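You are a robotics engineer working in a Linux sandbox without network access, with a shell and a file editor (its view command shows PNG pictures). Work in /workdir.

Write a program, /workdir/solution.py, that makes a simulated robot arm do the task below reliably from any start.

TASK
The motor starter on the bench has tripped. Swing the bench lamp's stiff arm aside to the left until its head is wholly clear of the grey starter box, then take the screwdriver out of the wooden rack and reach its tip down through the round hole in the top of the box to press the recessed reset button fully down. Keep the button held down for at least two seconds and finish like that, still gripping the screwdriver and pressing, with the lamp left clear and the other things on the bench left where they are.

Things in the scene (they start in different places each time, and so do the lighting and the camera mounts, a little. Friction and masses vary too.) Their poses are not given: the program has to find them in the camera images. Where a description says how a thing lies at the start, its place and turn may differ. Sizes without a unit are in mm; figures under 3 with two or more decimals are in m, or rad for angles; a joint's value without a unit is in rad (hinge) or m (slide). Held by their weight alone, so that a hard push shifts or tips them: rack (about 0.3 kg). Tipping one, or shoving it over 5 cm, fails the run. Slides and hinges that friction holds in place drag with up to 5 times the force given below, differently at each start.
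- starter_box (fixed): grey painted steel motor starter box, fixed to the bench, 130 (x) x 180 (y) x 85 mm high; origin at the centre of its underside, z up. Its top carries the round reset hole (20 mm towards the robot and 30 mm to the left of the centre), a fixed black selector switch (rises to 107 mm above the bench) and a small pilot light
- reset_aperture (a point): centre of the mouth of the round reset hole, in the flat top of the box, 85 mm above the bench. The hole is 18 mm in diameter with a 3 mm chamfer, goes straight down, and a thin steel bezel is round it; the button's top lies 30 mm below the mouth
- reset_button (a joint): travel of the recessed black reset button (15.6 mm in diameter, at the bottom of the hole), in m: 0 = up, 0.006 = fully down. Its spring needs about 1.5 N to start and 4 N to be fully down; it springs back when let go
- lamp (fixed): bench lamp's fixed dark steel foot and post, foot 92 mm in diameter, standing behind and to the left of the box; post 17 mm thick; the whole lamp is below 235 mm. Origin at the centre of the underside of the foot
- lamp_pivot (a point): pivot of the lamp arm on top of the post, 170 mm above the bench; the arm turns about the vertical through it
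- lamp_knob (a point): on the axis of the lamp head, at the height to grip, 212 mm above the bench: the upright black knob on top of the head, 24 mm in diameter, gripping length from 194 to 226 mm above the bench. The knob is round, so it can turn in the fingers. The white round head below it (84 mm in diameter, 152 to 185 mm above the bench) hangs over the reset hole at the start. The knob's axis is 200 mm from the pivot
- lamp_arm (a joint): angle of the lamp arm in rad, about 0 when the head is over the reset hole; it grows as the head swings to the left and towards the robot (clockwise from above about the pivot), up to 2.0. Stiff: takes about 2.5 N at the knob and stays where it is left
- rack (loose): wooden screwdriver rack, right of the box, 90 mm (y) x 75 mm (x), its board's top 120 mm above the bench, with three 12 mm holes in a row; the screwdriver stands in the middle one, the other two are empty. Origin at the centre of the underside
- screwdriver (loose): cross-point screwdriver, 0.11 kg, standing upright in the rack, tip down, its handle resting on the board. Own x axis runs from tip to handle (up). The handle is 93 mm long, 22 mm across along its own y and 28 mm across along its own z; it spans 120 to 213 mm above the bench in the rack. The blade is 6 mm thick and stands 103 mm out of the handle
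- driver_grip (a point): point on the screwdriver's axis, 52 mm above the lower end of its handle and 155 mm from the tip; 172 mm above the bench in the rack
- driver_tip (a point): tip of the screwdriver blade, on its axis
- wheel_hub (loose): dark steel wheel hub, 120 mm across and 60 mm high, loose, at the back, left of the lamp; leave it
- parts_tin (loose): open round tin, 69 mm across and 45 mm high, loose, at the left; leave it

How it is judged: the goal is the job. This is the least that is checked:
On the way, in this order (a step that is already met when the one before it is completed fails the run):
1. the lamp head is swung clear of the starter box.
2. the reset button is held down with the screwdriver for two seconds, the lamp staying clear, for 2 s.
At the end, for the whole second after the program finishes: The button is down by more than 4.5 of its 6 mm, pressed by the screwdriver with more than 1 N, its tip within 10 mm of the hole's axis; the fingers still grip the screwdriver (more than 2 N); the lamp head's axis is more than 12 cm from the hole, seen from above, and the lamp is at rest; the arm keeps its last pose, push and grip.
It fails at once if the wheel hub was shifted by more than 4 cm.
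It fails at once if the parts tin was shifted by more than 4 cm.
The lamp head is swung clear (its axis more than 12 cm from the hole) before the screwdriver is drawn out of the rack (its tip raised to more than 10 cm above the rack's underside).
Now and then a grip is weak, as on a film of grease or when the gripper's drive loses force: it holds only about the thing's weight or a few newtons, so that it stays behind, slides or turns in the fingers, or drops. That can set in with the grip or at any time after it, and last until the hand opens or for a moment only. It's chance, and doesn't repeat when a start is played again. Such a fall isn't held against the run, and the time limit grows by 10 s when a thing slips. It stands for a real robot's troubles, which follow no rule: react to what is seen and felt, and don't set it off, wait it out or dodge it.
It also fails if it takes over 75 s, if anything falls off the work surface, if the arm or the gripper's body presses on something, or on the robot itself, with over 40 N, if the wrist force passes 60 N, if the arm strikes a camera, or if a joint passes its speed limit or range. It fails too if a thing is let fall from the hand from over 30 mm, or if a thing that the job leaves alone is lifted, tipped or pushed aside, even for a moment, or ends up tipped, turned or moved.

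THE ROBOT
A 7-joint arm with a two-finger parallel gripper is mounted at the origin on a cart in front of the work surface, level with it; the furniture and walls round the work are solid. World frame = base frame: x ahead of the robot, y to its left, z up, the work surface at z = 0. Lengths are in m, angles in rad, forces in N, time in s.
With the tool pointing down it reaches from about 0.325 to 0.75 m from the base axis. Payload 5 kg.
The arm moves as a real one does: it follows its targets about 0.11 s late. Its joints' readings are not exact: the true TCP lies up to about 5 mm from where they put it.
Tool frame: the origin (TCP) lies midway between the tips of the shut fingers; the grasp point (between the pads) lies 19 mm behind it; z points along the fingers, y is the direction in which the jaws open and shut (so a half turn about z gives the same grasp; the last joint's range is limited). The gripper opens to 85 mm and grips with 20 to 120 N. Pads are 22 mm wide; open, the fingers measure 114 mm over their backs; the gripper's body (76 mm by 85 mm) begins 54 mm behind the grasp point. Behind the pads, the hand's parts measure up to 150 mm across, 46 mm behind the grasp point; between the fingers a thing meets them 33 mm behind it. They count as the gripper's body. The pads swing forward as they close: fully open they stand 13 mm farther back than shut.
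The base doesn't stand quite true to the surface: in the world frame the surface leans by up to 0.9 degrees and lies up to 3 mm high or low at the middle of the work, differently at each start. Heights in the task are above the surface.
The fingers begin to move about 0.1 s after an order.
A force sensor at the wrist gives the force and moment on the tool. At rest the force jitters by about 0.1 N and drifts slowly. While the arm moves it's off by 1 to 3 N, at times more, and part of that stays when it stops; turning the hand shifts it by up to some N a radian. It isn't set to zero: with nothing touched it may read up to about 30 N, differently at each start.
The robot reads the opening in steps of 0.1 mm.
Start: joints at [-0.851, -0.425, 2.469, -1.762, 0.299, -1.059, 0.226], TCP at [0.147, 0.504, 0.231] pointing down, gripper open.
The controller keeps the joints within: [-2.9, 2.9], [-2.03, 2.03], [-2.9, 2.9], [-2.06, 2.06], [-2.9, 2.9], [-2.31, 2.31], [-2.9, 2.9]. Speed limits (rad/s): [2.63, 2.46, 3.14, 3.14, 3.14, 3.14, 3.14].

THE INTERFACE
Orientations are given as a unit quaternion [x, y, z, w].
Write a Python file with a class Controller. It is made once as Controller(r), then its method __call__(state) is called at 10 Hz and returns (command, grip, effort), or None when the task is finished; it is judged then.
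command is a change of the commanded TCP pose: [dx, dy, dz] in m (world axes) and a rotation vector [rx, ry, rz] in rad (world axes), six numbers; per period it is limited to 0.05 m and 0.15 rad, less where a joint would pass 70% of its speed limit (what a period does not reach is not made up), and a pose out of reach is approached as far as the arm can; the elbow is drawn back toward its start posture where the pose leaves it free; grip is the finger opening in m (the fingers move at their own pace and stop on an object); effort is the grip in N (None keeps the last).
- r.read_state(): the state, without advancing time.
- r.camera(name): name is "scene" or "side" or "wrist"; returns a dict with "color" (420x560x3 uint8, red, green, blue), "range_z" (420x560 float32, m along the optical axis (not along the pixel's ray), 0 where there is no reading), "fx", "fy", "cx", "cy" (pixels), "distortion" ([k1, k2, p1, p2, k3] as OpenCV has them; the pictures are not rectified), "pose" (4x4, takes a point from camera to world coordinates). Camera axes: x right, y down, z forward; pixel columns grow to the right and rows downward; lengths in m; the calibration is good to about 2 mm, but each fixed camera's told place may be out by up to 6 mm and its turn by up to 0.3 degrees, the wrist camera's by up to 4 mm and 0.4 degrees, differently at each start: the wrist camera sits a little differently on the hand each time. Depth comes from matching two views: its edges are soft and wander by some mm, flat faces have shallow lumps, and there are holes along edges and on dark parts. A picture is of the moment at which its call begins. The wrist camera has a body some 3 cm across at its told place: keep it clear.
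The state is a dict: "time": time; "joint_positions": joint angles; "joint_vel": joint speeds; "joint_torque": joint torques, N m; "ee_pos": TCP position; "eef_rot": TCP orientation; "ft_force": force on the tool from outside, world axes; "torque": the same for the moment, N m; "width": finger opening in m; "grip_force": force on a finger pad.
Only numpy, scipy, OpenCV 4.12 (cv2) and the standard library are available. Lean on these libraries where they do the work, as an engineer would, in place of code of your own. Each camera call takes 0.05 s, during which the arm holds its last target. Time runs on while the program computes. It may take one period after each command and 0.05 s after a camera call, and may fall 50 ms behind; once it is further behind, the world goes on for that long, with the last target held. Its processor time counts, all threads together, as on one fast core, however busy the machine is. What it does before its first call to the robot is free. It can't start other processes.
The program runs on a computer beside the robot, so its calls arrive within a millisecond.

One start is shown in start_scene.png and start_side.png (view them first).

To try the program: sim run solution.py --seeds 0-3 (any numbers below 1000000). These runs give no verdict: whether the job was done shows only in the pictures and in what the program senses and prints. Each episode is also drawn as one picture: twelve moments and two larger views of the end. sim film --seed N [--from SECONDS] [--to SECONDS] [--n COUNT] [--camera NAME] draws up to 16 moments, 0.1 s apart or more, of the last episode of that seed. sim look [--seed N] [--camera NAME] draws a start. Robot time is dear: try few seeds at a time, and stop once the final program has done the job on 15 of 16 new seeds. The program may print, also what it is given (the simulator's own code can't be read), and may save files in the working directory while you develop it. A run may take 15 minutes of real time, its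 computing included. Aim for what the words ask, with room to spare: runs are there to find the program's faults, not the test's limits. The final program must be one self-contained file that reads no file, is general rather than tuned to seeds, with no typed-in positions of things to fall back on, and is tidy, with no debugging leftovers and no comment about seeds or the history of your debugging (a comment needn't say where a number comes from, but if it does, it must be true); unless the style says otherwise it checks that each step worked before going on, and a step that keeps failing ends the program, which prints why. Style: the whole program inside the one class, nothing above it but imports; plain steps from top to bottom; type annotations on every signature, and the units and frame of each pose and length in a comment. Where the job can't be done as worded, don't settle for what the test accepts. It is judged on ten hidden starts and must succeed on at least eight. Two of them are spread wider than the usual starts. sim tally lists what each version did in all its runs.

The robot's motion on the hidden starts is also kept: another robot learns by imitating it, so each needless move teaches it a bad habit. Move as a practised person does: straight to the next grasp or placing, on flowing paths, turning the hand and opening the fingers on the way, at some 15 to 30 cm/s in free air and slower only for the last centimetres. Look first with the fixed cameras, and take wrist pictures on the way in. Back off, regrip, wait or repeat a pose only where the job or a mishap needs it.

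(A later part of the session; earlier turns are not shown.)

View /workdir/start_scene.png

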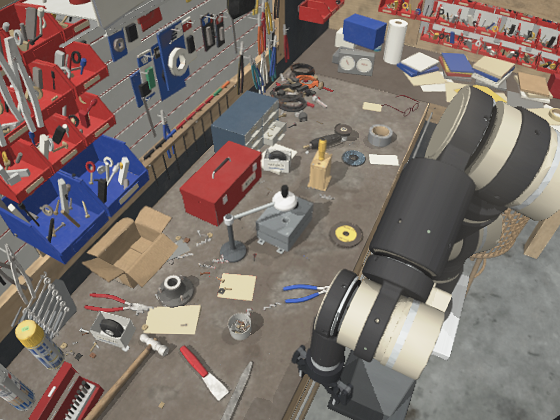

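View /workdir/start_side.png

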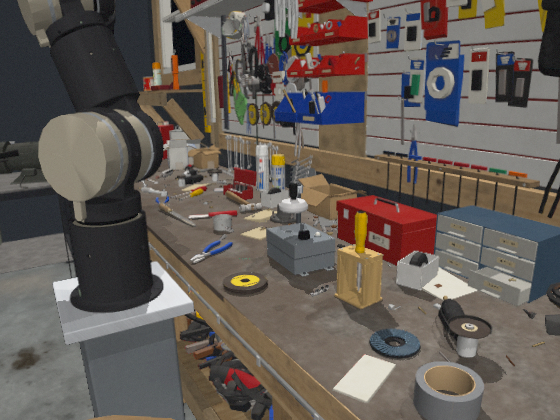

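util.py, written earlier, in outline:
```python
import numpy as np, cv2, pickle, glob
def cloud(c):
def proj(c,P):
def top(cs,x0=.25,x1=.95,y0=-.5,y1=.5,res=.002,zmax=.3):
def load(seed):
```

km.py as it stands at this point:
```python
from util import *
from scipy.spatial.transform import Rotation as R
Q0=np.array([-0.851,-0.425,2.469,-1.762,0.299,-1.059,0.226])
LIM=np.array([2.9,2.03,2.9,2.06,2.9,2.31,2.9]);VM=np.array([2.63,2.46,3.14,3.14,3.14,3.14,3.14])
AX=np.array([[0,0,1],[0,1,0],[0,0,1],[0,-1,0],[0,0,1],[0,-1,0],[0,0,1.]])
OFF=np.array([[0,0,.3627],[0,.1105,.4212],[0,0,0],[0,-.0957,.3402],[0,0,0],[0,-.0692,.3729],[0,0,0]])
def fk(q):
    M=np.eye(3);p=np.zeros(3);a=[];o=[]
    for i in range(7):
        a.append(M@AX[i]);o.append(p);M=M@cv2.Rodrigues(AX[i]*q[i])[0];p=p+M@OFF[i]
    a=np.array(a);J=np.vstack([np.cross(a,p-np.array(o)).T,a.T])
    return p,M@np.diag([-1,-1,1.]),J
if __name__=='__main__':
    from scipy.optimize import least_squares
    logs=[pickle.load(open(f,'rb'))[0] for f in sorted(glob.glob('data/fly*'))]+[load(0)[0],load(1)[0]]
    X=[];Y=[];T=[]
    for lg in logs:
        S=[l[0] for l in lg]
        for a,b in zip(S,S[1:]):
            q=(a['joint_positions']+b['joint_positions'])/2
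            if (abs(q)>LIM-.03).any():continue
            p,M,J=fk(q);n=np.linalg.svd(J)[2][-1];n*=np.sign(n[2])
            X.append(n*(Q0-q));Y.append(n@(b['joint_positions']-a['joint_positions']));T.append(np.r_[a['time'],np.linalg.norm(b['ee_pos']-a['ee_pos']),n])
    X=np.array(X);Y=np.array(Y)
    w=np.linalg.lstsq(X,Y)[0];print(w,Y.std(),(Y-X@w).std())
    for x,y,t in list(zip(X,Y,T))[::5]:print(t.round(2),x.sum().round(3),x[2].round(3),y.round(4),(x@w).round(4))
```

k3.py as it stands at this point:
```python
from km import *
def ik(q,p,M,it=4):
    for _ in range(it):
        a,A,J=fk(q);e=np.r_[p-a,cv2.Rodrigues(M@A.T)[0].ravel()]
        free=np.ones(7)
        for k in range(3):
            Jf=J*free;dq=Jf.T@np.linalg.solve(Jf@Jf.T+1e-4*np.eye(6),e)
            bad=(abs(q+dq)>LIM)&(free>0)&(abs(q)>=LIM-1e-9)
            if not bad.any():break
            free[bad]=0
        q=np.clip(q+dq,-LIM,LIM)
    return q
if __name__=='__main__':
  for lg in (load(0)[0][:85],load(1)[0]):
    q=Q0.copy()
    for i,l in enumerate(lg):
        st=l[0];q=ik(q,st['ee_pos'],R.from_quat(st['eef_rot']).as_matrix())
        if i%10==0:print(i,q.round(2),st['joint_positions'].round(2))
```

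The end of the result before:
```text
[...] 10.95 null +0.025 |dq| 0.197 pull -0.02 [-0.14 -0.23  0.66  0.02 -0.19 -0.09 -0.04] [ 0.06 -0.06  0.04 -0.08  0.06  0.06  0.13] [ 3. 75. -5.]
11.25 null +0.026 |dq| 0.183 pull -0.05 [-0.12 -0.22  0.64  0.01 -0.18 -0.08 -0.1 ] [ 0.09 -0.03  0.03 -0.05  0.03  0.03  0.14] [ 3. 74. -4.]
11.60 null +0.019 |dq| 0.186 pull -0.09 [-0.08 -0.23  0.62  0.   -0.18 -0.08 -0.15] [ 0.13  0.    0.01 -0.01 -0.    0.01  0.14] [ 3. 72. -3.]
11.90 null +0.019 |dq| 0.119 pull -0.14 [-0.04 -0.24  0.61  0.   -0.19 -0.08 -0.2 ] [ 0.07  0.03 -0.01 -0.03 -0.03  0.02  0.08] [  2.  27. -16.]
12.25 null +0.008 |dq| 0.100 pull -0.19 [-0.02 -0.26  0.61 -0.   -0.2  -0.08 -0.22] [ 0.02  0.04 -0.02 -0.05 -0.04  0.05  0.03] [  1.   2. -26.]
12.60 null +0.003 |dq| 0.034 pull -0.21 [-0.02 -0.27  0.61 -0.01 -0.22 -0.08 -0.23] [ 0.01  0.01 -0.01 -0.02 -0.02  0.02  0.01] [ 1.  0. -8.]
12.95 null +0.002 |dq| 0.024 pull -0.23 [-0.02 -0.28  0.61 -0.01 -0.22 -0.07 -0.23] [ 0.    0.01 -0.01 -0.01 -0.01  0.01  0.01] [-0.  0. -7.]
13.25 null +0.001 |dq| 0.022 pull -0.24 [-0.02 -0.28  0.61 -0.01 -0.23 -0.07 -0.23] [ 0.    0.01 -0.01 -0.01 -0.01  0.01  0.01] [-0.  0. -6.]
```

```bash
cd /workdir; cat > v6.py <<'E'
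from util import *
log,im=load(1)
W=[(st,c) for n,st,c in im if n=='wrist'][1:]
print([round(st['time'],2) for st,c in W])
sheet([c['color'][...,::-1] for st,c in W],3)
T=[]
for st,c in W[-7:]:
    s=np.s_[130:330,210:330];z=c['range_z'][s]
    zz=cv2.applyColorMap(np.clip((z-.1)/.3*255,0,255).astype(np.uint8),cv2.COLORMAP_TURBO);zz[z==0]=0
    T.append(cv2.resize(np.vstack([c['color'][s][...,::-1],zz]),None,fx=2.4,fy=2.4,interpolation=cv2.INTER_CUBIC))
sheet(T,7,'pics/b.png')
E
python3 v6.py
```

View /workdir/pics/a.png

View /workdir/pics/b.png

```text
[2.55, 5.2, 6.45, 8.1, 9.45, 10.2, 11.35, 11.9, 12.25, 12.6, 17.55]
```

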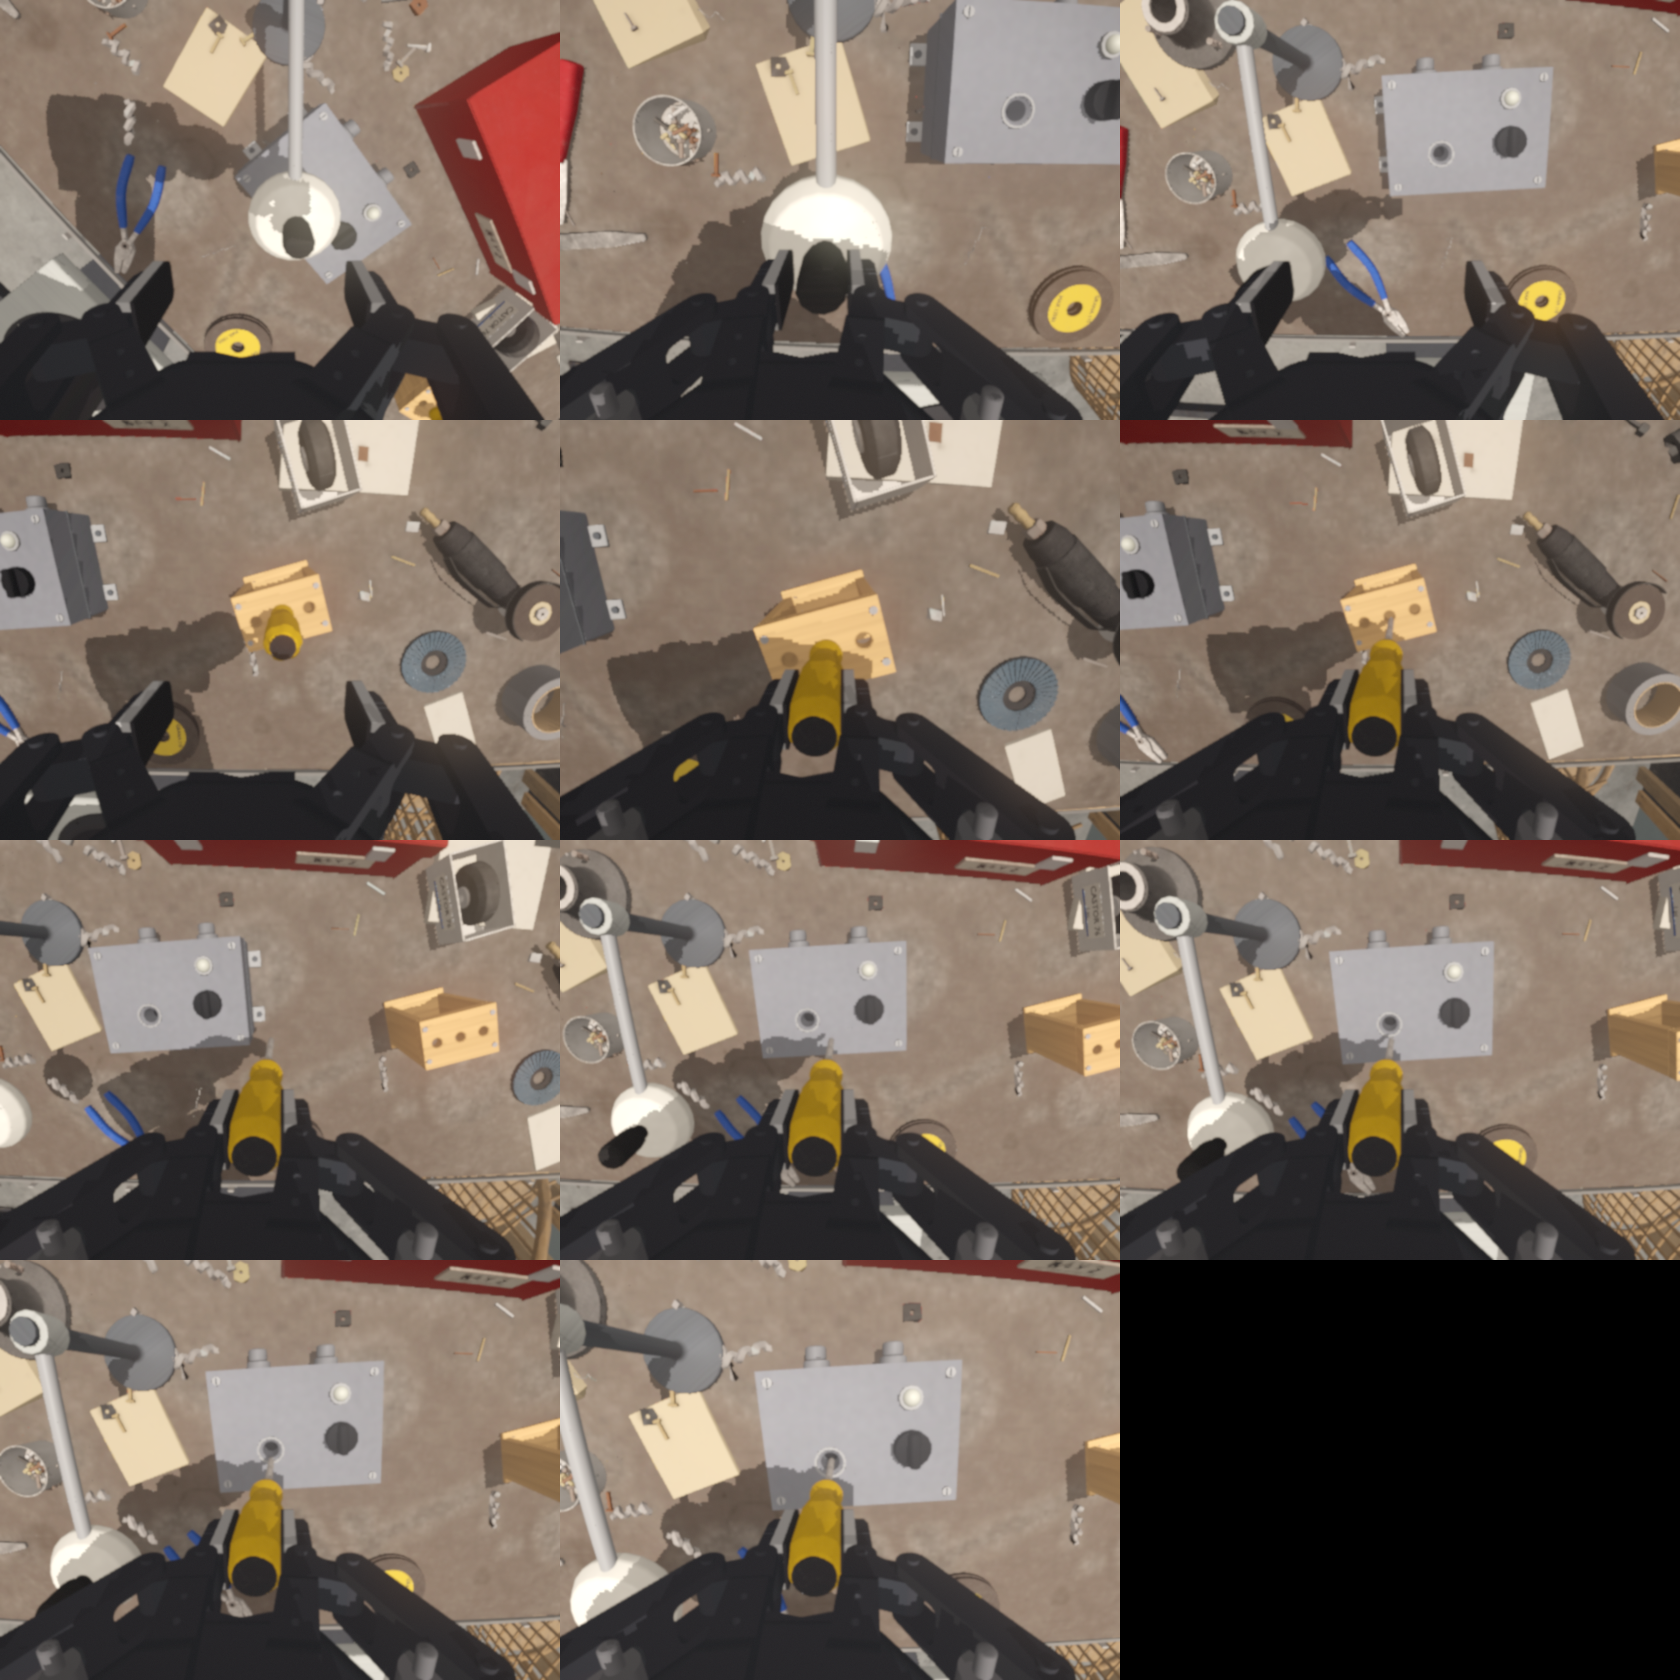

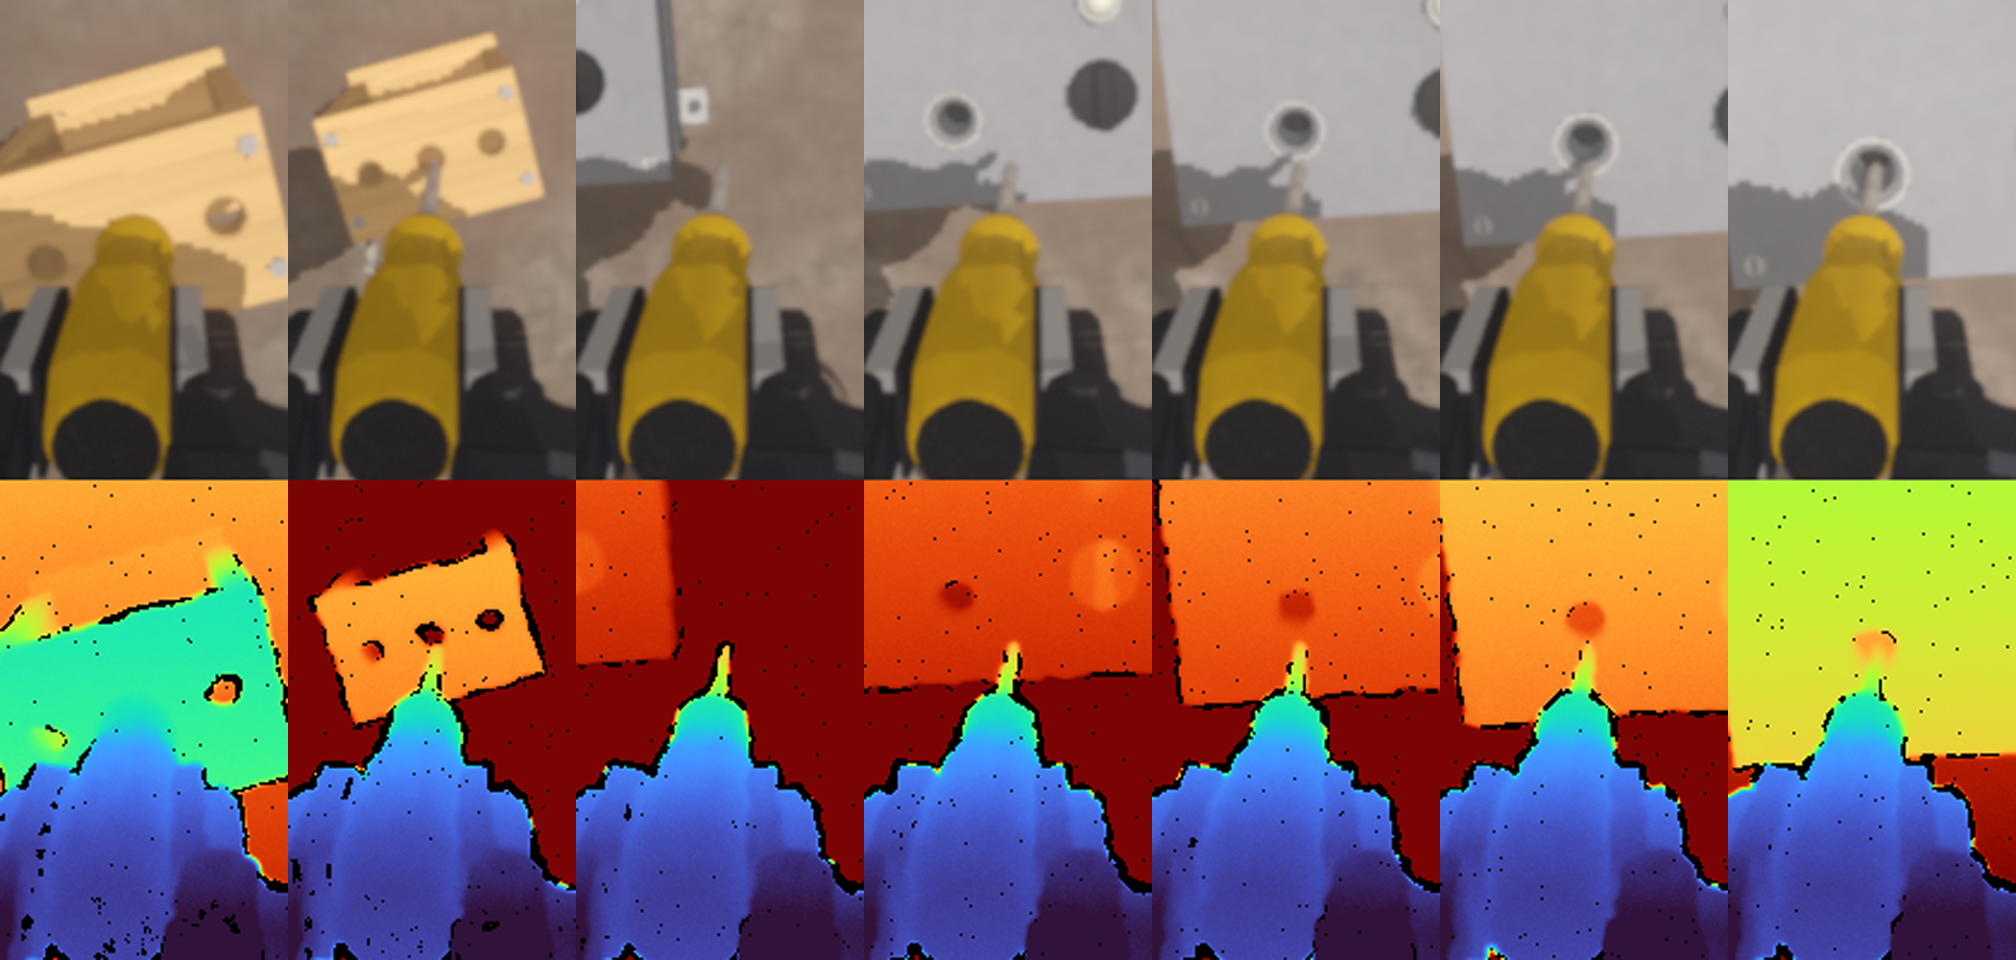

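```bash
cd /workdir; cat > v7.py <<'E'
from util import *
from scipy.spatial.transform import Rotation as R
log,im=load(1)
W=[(st,c) for n,st,c in im if n=='wrist'][1:]
T=[]
for st,c in W[4:10]:
    P,m=cloud(c);Q=((P-st['ee_pos'])@R.from_quat(st['eef_rot']).as_matrix()+[.0009,.0031,0])*1000
    hsv=cv2.cvtColor(c['color'],cv2.COLOR_RGB2HSV)
    k=m&(abs(Q[...,0])<30)&(abs(Q[...,1])<10.5)&(Q[...,2]>-70)&(Q[...,2]<190)
    img=np.full((780,380,3),255,np.uint8);q=Q[k];col=c['color'][k]
    for p,cc in zip(q,col):
        cv2.circle(img,(int(100+p[0]*3),int((p[2]+70)*3)),1,cc[::-1].tolist(),-1);cv2.circle(img,(int(280+p[1]*3),int((p[2]+70)*3)),1,cc[::-1].tolist(),-1)
    for x in(100,280):cv2.line(img,(x,0),(x,780),(0,0,255))
    for z in range(-50,190,50):cv2.putText(img,str(z),(0,(z+70)*3),0,.4,(0,0,0))
    T.append(img[:,:330])
    b=q[(q[:,2]>75)&(q[:,2]<150)&(abs(q[:,0])<15)];print(len(b),np.median(b,0) if len(b) else 0)
    yl=k&(hsv[...,1]>140)&(Q[...,2]<40);print(np.percentile(hsv[yl],[2,50,98],axis=0).ravel())
sheet(T,6)
st,c=W[3];P,m=cloud(c);q=P[m&(np.linalg.norm(P[...,:2]-[.5266,-.3306],axis=-1)<.06)][:,2];h,e=np.histogram(q,np.arange(-.01,.23,.002));print([(round(a,3),int(b)) for a,b in zip(e,h) if b>100])
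st,c=W[0];P,m=cloud(c);q=P[m&(np.linalg.norm(P[...,:2]-[.5356,.0439],axis=-1)<.12)][:,2];h,e=np.histogram(q,np.arange(-.01,.24,.002));print([(round(a,3),int(b)) for a,b in zip(e,h) if b>100])
E
python3 v7.py
```

View /workdir/pics/a.png

```text
0 0
[ 20. 177.  96.  22. 216. 145.  22. 225. 160.]
116 [ -5.0513   0.7099 113.9965]
[ 20. 175.  96.  22. 216. 147.  22. 224. 161.]
97 [ -5.1836   1.1395 107.4101]
[ 20.   173.86 102.    22.   215.   154.    22.   222.   168.  ]
105 [ -4.9039   0.6468 110.5822]
[ 20. 172. 107.  22. 213. 160.  23. 221. 173.]
104 [ -4.5915   0.8739 111.9862]
[ 20. 172. 106.  22. 213. 157.  23. 221. 174.]
127 [ -5.1815   0.6053 116.0115]
[ 20.   170.   107.    22.   212.   161.    23.   220.64 176.  ]
[(np.float64(0.0), 500), (np.float64(0.002), 621), (np.float64(0.004), 104), (np.float64(0.006), 235), (np.float64(0.008), 448), (np.float64(0.118), 146), (np.float64(0.12), 1320), (np.float64(0.122), 1680), (np.float64(0.216), 124), (np.float64(0.218), 430)]
[(np.float64(0.0), 845), (np.float64(0.002), 2791), (np.float64(0.004), 2358), (np.float64(0.006), 267), (np.float64(0.008), 124), (np.float64(0.084), 1799), (np.float64(0.086), 4995), (np.float64(0.088), 1131), (np.float64(0.09), 203), (np.float64(0.092), 142), (np.float64(0.094), 103), (np.float64(0.098), 118), (np.float64(0.17), 159), (np.float64(0.172), 215), (np.float64(0.174), 356), (np.float64(0.176), 925), (np.float64(0.178), 622), (np.float64(0.18), 482), (np.float64(0.182), 1158), (np.float64(0.184), 1176), (np.float64(0.186), 619), (np.float64(0.23), 372), (np.float64(0.232), 204)]
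```

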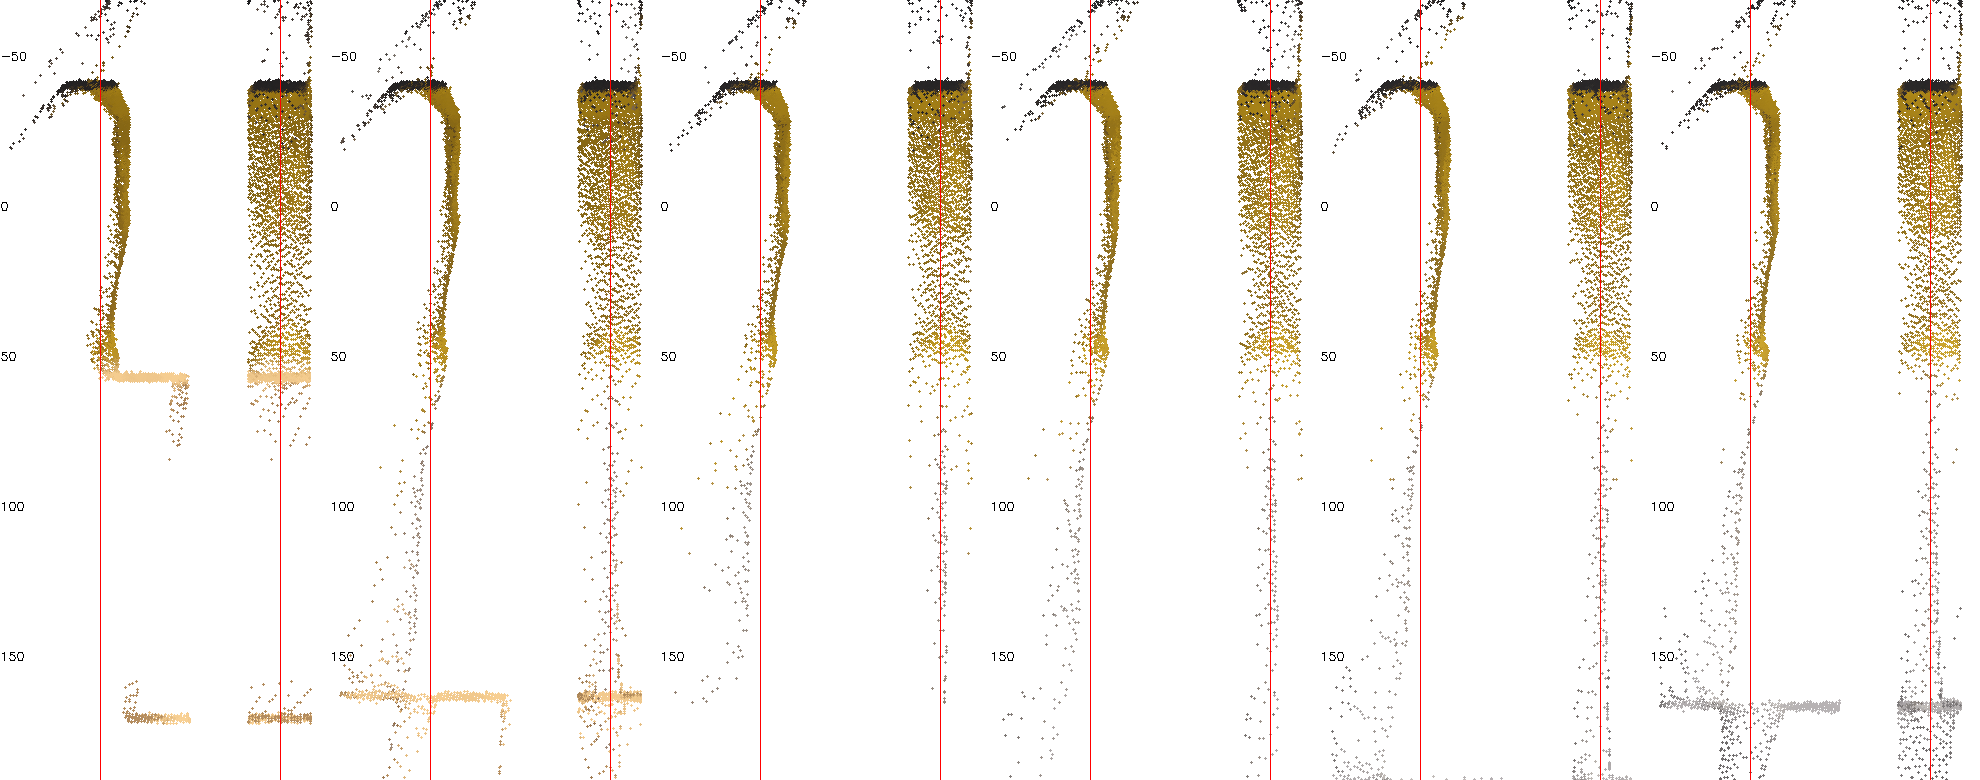

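```bash
cd /workdir; cat > v8.py <<'E'
from util import *
from scipy.spatial.transform import Rotation as R
log,im=load(1)
W=[(st,c) for n,st,c in im if n=='wrist'][1:]
T=[];U=[]
for st,c in W[5:11]:
    Rm=R.from_quat(st['eef_rot']).as_matrix();mt=np.array([.0009,.0031,0])
    f=lambda p:proj(c,(np.array(p)/1000-mt)@Rm.T+st['ee_pos'])
    s=np.s_[180:250,240:300];k=5.4
    a=cv2.resize(c['color'][s][...,::-1],None,fx=k,fy=k,interpolation=cv2.INTER_CUBIC)
    z=c['range_z'][s];zz=cv2.applyColorMap(np.clip((z-.2)/.25*255,0,255).astype(np.uint8),cv2.COLORMAP_TURBO);zz[z==0]=0
    zz=cv2.resize(zz,None,fx=k,fy=k,interpolation=0)
    for x in(0,-4,-8):
        u=(f([[x,0,159]])[0]-[240,180]+.5)*k
        for b in(a,zz):cv2.circle(b,tuple(u.astype(int).tolist()),2,(255,0,255),-1)
    T.append(np.vstack([a,zz]))
    P,m=cloud(c);top=np.median(P[m&(np.linalg.norm(P[...,:2]-[.5415,.042],axis=-1)<.04)&(abs(P[...,2]-.085)<.02)][:,2]) if st['time']>11 else .087
    g=np.mgrid[-80:81,-80:81].transpose(1,2,0)*.00025
    uv=proj(c,np.c_[(np.array([.5415,.042])-g).reshape(-1,2),np.full(161*161,top)]-Rm@mt).reshape(161,161,2).astype(np.float32)
    r=cv2.resize(cv2.remap(c['color'][...,::-1].copy(),uv,None,cv2.INTER_CUBIC),(324,324));cv2.drawMarker(r,(162,162),(0,0,255));U.append(r)
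cv2.imwrite('pics/a.png',np.vstack([np.hstack(T),np.hstack(U)]))
E
python3 v8.py
```

View /workdir/pics/a.png

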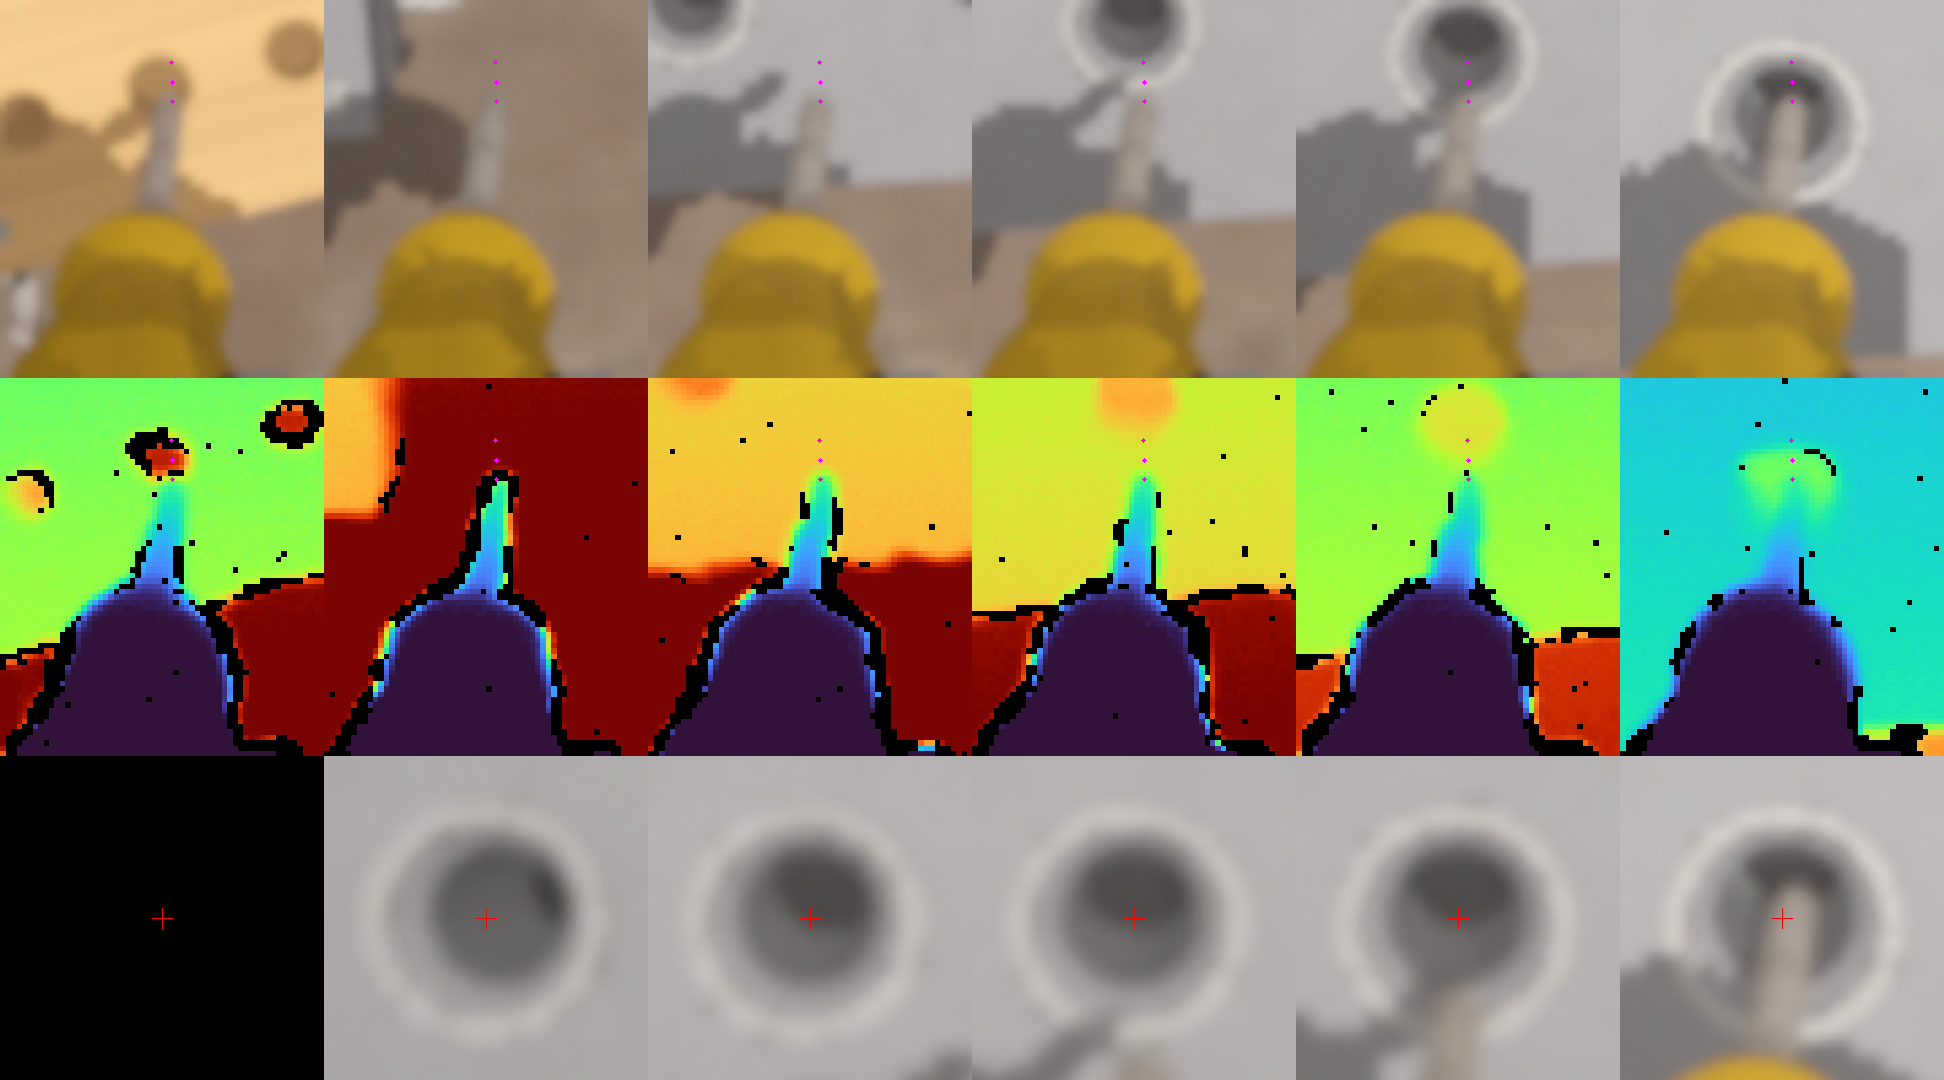

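```bash
cd /workdir; cat > k6.py <<'E'
from km import *
import k3, solution, sys, itertools
def ik(q,p,M,bias):
    q0=q
    n=np.linalg.svd(fk(q)[2])[2][-1];n*=np.sign(n[2])
    q=k3.ik(q,p,M,2)
    q=k3.ik(np.clip(q+n*bias*np.linalg.norm(q-q0),-LIM,LIM),p,M,3)
    s=(abs(q-q0)/VM/.07).max()
    return q0+(q-q0)/max(1,s),s
class Fake:
    def __init__(s): s.q=Q0.copy();s.t=0
    def read_state(s):
        p,M,_=fk(s.q);return dict(time=s.t,ee_pos=p,eef_rot=R.from_matrix(M).as_quat())
class C(solution.Controller):
    def track(s): s.pos=s.state['ee_pos'];s.rot=R.from_quat(s.state['eef_rot'])
    def job(s):
        knob,az,cap,ry,P=s.cfg
        lf=lambda p,r0:float(np.clip((r0-np.linalg.norm(p[:2]))/.37,0,P['lmax']))
        piv=knob[:2]+.2*np.array([np.cos(az),np.sin(az)]);e=az-.9;head=piv-.2*np.array([np.cos(e),np.sin(e)])
        lean=lf(head,P['r0']);rot=s.hand(az,lean);s.ph='first'
        via=np.r_[P['vr']*np.array([np.cos(P['va']),np.sin(P['va'])]),P['vz']]
        yield from s.move(via,s.hand(P['vy'],0),.28,P['vb'])
        yield from s.move(knob+[0,0,.06],rot,.28,.035)
        g=knob-[0,0,.014]
        yield from s.move(g+rot.apply([0,0,.019]),rot,.14);s.ph='swing'
        for i in range(1,17):
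            u=i/16;a=az-.9*u*u*(3-2*u);rot=s.hand(a,lean);g[:2]=piv-.2*np.array([np.cos(a),np.sin(a)]);s.track()
            yield s.step(g+rot.apply([0,0,.019])-s.pos,(rot*s.rot.inv()).as_rotvec())
        s.ph='torack';s.velocity*=0
        yield from s.move(s.pos+[0,0,.08],rot,.25,.03)
        lh=lf(knob,P['rh']);rot=s.hand(ry,lh)
        v=(s.pos+cap)/2;v[2]=.28;k=P['r2']/np.linalg.norm(v[:2])
        if k>1:
            v[:2]*=k;yield from s.move(v,s.hand(ry/2,lh),.28,.1)
        yield from s.move(cap+[0,0,.065],rot,.28,.035)
        yield from s.move(cap-[0,0,.045],rot,.14);s.ph='carry'
        yield from s.move(cap+[0,0,.095],rot,.2,.025)
        yield from s.move(np.r_[knob[:2],.295],rot,.25,.03);s.ph='press'
        yield from s.move(np.r_[knob[:2],.205],rot,.08)
def trial(cfg,bias):
    f=Fake();c=C(f);c.cfg=cfg;w={};lim={}
    while True:
        c.state=f.read_state()
        try: cmd=next(c.steps,None)
        except RuntimeError: return 'STUCK'+c.ph,w,lim,f.q
        if cmd is None: return 'ok',w,lim,f.q
        p,M,_=fk(f.q);f.q,s=ik(f.q,p+cmd[:3],cv2.Rodrigues(cmd[3:])[0]@M,bias);f.t+=.1
        w[c.ph]=max(w.get(c.ph,0),s);lim[c.ph]=lim.get(c.ph,0) or (abs(f.q)>LIM-.005).any()
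def ev(P,N=24):
    rg=np.random.default_rng(0);res=[]
    for i in range(N):
        cfg=(np.array([rg.uniform(.41,.57),rg.uniform(-.13,.11),.23]),rg.uniform(.45,1.3),np.array([rg.uniform(.32,.56),rg.uniform(-.47,-.3),.215]),rg.uniform(-.5,.5),P)
        res.append(trial(cfg,[0,.15,.3][i%3]))
    ph=['first','swing','torack','carry','press']
    return f"{P} stuck {[r[0] for r in res if r[0]!='ok']} B {sum(r[3][1]>0 or r[3][2]<1.2 for r in res)} sat {[sum(int(r[1].get(p,0)>1) for r in res) for p in ph]} lim {[sum(int(r[2].get(p,0)) for r in res) for p in ph]} q3 {np.percentile([r[3][2] for r in res],[0,50,100]).round(1)}"
base=dict(vr=.44,va=.65,vz=.28,vy=1.1,vb=.1,r0=.48,rh=.48,r2=.45,lmax=.3)
if __name__=='__main__':
    from multiprocessing import Pool
    Ps=[{**base,**d} for d in eval(sys.argv[1])]
    for o in Pool(4).imap(ev,Ps):print(o)
E
export OMP_NUM_THREADS=1; time python3 k6.py "[dict(vr=a,va=b,vz=c) for a in(.40,.43,.46) for b in(.6,.85) for c in (.28,.33)]"
```

```text
{'vr': 0.4, 'va': 0.6, 'vz': 0.28, 'vy': 1.1, 'vb': 0.1, 'r0': 0.48, 'rh': 0.48, 'r2': 0.45, 'lmax': 0.3} stuck ['STUCKtorack', 'STUCKtorack', 'STUCKtorack', 'STUCKtorack', 'STUCKtorack', 'STUCKtorack', 'STUCKtorack', 'STUCKtorack', 'STUCKtorack'] B 3 sat [24, 0, 7, 0, 0] lim [24, 10, 21, 9, 5] q3 [1.3 2.3 2.9]
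{'vr': 0.4, 'va': 0.6, 'vz': 0.33, 'vy': 1.1, 'vb': 0.1, 'r0': 0.48, 'rh': 0.48, 'r2': 0.45, 'lmax': 0.3} stuck ['STUCKtorack', 'STUCKtorack', 'STUCKtorack', 'STUCKpress'] B 16 sat [12, 0, 2, 0, 1] lim [24, 15, 11, 4, 6] q3 [0.9 1.6 2.9]
{'vr': 0.4, 'va': 0.85, 'vz': 0.28, 'vy': 1.1, 'vb': 0.1, 'r0': 0.48, 'rh': 0.48, 'r2': 0.45, 'lmax': 0.3} stuck ['STUCKtorack', 'STUCKtorack', 'STUCKtorack', 'STUCKtorack', 'STUCKtorack', 'STUCKtorack', 'STUCKtorack', 'STUCKtorack'] B 3 sat [24, 0, 6, 0, 0] lim [24, 6, 22, 10, 6] q3 [1.3 2.  2.9]
{'vr': 0.4, 'va': 0.85, 'vz': 0.33, 'vy': 1.1, 'vb': 0.1, 'r0': 0.48, 'rh': 0.48, 'r2': 0.45, 'lmax': 0.3} stuck ['STUCKtorack', 'STUCKtorack', 'STUCKtorack', 'STUCKtorack', 'STUCKpress'] B 15 sat [12, 0, 3, 0, 1] lim [23, 14, 12, 5, 6] q3 [0.9 1.7 2.9]
{'vr': 0.43, 'va': 0.6, 'vz': 0.28, 'vy': 1.1, 'vb': 0.1, 'r0': 0.48, 'rh': 0.48, 'r2': 0.45, 'lmax': 0.3} stuck ['STUCKtorack', 'STUCKtorack', 'STUCKtorack', 'STUCKtorack', 'STUCKtorack', 'STUCKtorack', 'STUCKtorack', 'STUCKtorack'] B 4 sat [8, 0, 7, 0, 0] lim [24, 5, 21, 9, 6] q3 [1.3 2.2 2.9]
{'vr': 0.43, 'va': 0.6, 'vz': 0.33, 'vy': 1.1, 'vb': 0.1, 'r0': 0.48, 'rh': 0.48, 'r2': 0.45, 'lmax': 0.3} stuck ['STUCKtorack', 'STUCKpress'] B 20 sat [10, 2, 1, 0, 1] lim [13, 20, 7, 2, 4] q3 [0.9 1.6 2.9]
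{'vr': 0.43, 'va': 0.85, 'vz': 0.28, 'vy': 1.1, 'vb': 0.1, 'r0': 0.48, 'rh': 0.48, 'r2': 0.45, 'lmax': 0.3} stuck ['STUCKtorack', 'STUCKtorack', 'STUCKtorack', 'STUCKtorack', 'STUCKtorack', 'STUCKtorack', 'STUCKtorack', 'STUCKtorack'] B 8 sat [12, 0, 7, 0, 0] lim [23, 8, 18, 7, 5] q3 [0.9 1.9 2.9]
{'vr': 0.43, 'va': 0.85, 'vz': 0.33, 'vy': 1.1, 'vb': 0.1, 'r0': 0.48, 'rh': 0.48, 'r2': 0.45, 'lmax': 0.3} stuck ['STUCKtorack', 'STUCKtorack', 'STUCKpress'] B 19 sat [12, 2, 1, 0, 1] lim [18, 18, 7, 2, 5] q3 [0.9 1.6 2.9]
{'vr': 0.46, 'va': 0.6, 'vz': 0.28, 'vy': 1.1, 'vb': 0.1, 'r0': 0.48, 'rh': 0.48, 'r2': 0.45, 'lmax': 0.3} stuck ['STUCKtorack', 'STUCKtorack', 'STUCKtorack', 'STUCKtorack', 'STUCKtorack'] B 15 sat [5, 0, 4, 0, 0] lim [12, 14, 10, 2, 3] q3 [0.9 1.7 2.9]
{'vr': 0.46, 'va': 0.6, 'vz': 0.33, 'vy': 1.1, 'vb': 0.1, 'r0': 0.48, 'rh': 0.48, 'r2': 0.45, 'lmax': 0.3} stuck ['STUCKtorack', 'STUCKtorack', 'STUCKtorack'] B 19 sat [3, 1, 2, 0, 0] lim [7, 19, 7, 1, 3] q3 [0.9 1.6 2.9]
{'vr': 0.46, 'va': 0.85, 'vz': 0.28, 'vy': 1.1, 'vb': 0.1, 'r0': 0.48, 'rh': 0.48, 'r2': 0.45, 'lmax': 0.3} stuck ['STUCKtorack', 'STUCKtorack', 'STUCKtorack', 'STUCKtorack', 'STUCKtorack', 'STUCKtorack', 'STUCKtorack'] B 9 sat [7, 0, 6, 0, 0] lim [15, 10, 17, 5, 4] q3 [0.9 2.  2.9]
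{'vr': 0.46, 'va': 0.85, 'vz': 0.33, 'vy': 1.1, 'vb': 0.1, 'r0': 0.48, 'rh': 0.48, 'r2': 0.45, 'lmax': 0.3} stuck ['STUCKtorack', 'STUCKpress', 'STUCKtorack'] B 19 sat [4, 2, 2, 0, 1] lim [11, 19, 7, 1, 4] q3 [0.9 1.6 2.9]

real	1m19.792s
user	4m59.222s
sys	0m0.449s
```

```bash
cd /workdir; python3 - <<'E'
s=open('k6.py').read()
s=s.replace("w[c.ph]=max","w['q'+c.ph]=f.q;w[c.ph]=max")
s=s.replace("""f"{P} stuck {[r[0] for r in res if r[0]!='ok']} B {sum(r[3][1]>0 or r[3][2]<1.2 for r in res)}""","""f"{ {k:v for k,v in P.items() if v!=base[k]} } stuck {[r[0][5:7] for r in res if r[0]!='ok']} B {[sum(int(r[1].get('q'+p,Q0)[1]>0 or r[1].get('q'+p,Q0)[2]<1.2) for r in res) for p in ph]} q3first {np.percentile([r[1]['qfirst'][2] for r in res],[0,50,100]).round(1)}""")
s=s.replace("lean=lf(head,P['r0']);rot=s.hand(az,lean)","lean=lf(head,P['r0']);rot=s.hand(az-P['yo'],lean)").replace("rot=s.hand(a,lean)","rot=s.hand(a-P['yo']*(1-u),lean)").replace("lmax=.3)","lmax=.3,yo=0,vl=0)").replace("s.hand(P['vy'],0)","s.hand(P['vy'],P['vl'])")
open('k6.py','w').write(s)
E
export OMP_NUM_THREADS=1; time python3 k6.py "[dict(vr=a,va=b,vz=c,vy=y,yo=.35) for a in(.43,.47) for b in(.45,.7) for c in (.3,.35) for y in (.6,0.1)]"
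```

```text
{'vr': 0.43, 'va': 0.45, 'vz': 0.3, 'vy': 0.6, 'yo': 0.35} stuck ['to', 'to', 'to', 'to', 'to', 'to'] B [9, 9, 11, 11, 11] q3first [1.1 2.5 2.7] sat [16, 0, 4, 0, 0] lim [17, 8, 14, 6, 5] q3 [0.9 1.9 2.9]
{'vr': 0.43, 'va': 0.45, 'vz': 0.3, 'vy': 0.1, 'yo': 0.35} stuck ['to', 'to', 'to', 'to'] B [16, 16, 16, 16, 16] q3first [1.1 1.6 2.8] sat [16, 0, 2, 0, 0] lim [9, 16, 9, 4, 5] q3 [0.9 1.5 2.9]
{'vr': 0.43, 'va': 0.45, 'vz': 0.35, 'vy': 0.6, 'yo': 0.35} stuck ['pr'] B [24, 24, 24, 22, 22] q3first [1.1 1.8 2. ] sat [12, 6, 0, 0, 1] lim [3, 19, 3, 1, 4] q3 [0.9 1.5 2.6]
{'vr': 0.43, 'va': 0.45, 'vz': 0.35, 'vy': 0.1, 'yo': 0.35} stuck ['pr'] B [24, 24, 24, 22, 22] q3first [1.1 1.5 1.9] sat [13, 3, 0, 0, 1] lim [2, 18, 3, 1, 4] q3 [0.9 1.5 2.6]
{'vr': 0.43, 'va': 0.7, 'vz': 0.3, 'vy': 0.6, 'yo': 0.35} stuck ['to', 'pr'] B [20, 20, 21, 19, 19] q3first [1.1 1.5 2.7] sat [9, 0, 0, 0, 1] lim [8, 15, 6, 3, 6] q3 [0.9 1.5 2.9]
{'vr': 0.43, 'va': 0.7, 'vz': 0.3, 'vy': 0.1, 'yo': 0.35} stuck ['to', 'pr', 'to'] B [18, 18, 19, 18, 18] q3first [1.1 1.6 2.8] sat [16, 0, 1, 0, 1] lim [8, 14, 8, 4, 6] q3 [0.9 1.5 2.9]
{'vr': 0.43, 'va': 0.7, 'vz': 0.35, 'vy': 0.6, 'yo': 0.35} stuck ['pr'] B [24, 24, 24, 22, 22] q3first [1.1 1.8 2. ] sat [17, 7, 0, 0, 1] lim [4, 19, 3, 1, 4] q3 [0.9 1.5 2.6]
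{'vr': 0.43, 'va': 0.7, 'vz': 0.35, 'vy': 0.1, 'yo': 0.35} stuck ['pr'] B [24, 24, 24, 22, 22] q3first [1.1 1.4 2. ] sat [9, 5, 0, 0, 1] lim [2, 18, 3, 1, 4] q3 [0.9 1.5 2.6]
{'vr': 0.47, 'va': 0.45, 'vz': 0.3, 'vy': 0.6, 'yo': 0.35} stuck ['pr'] B [24, 24, 24, 22, 22] q3first [1.1 1.8 1.9] sat [2, 4, 0, 0, 1] lim [4, 20, 4, 1, 4] q3 [0.9 1.5 2.6]
{'vr': 0.47, 'va': 0.45, 'vz': 0.3, 'vy': 0.1, 'yo': 0.35} stuck ['pr'] B [23, 23, 23, 21, 21] q3first [1.1 1.7 2.5] sat [3, 4, 0, 0, 1] lim [5, 19, 5, 2, 4] q3 [0.9 1.5 2.6]
{'vr': 0.47, 'va': 0.45, 'vz': 0.35, 'vy': 0.6, 'yo': 0.35} stuck ['pr'] B [24, 24, 24, 22, 22] q3first [1.1 1.8 1.9] sat [11, 5, 0, 0, 1] lim [3, 19, 3, 1, 4] q3 [0.9 1.5 2.6]
{'vr': 0.47, 'va': 0.45, 'vz': 0.35, 'vy': 0.1, 'yo': 0.35} stuck ['pr'] B [24, 24, 24, 22, 22] q3first [1.1 1.6 1.9] sat [2, 3, 0, 0, 1] lim [4, 19, 4, 1, 4] q3 [0.9 1.5 2.6]
{'vr': 0.47, 'va': 0.7, 'vz': 0.3, 'vy': 0.6, 'yo': 0.35} stuck ['pr'] B [21, 21, 22, 21, 21] q3first [1.1 1.6 2.6] sat [2, 3, 0, 0, 1] lim [4, 17, 6, 3, 5] q3 [0.9 1.6 2.9]
{'vr': 0.47, 'va': 0.7, 'vz': 0.3, 'vy': 0.1, 'yo': 0.35} stuck ['pr'] B [22, 22, 23, 21, 21] q3first [1.1 1.6 2.5] sat [3, 2, 0, 0, 1] lim [5, 18, 5, 2, 4] q3 [0.9 1.5 2.6]
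{'vr': 0.47, 'va': 0.7, 'vz': 0.35, 'vy': 0.6, 'yo': 0.35} stuck ['pr'] B [24, 24, 24, 22, 22] q3first [1.1 1.8 2. ] sat [1, 7, 0, 0, 1] lim [3, 19, 3, 1, 4] q3 [0.9 1.5 2.6]
{'vr': 0.47, 'va': 0.7, 'vz': 0.35, 'vy': 0.1, 'yo': 0.35} stuck ['to', 'pr'] B [23, 23, 23, 20, 20] q3first [1.1 1.6 2.5] sat [1, 4, 1, 0, 1] lim [4, 19, 4, 2, 4] q3 [0.9 1.5 2.6]

real	1m41.250s
user	6m25.702s
sys	0m0.375s
```

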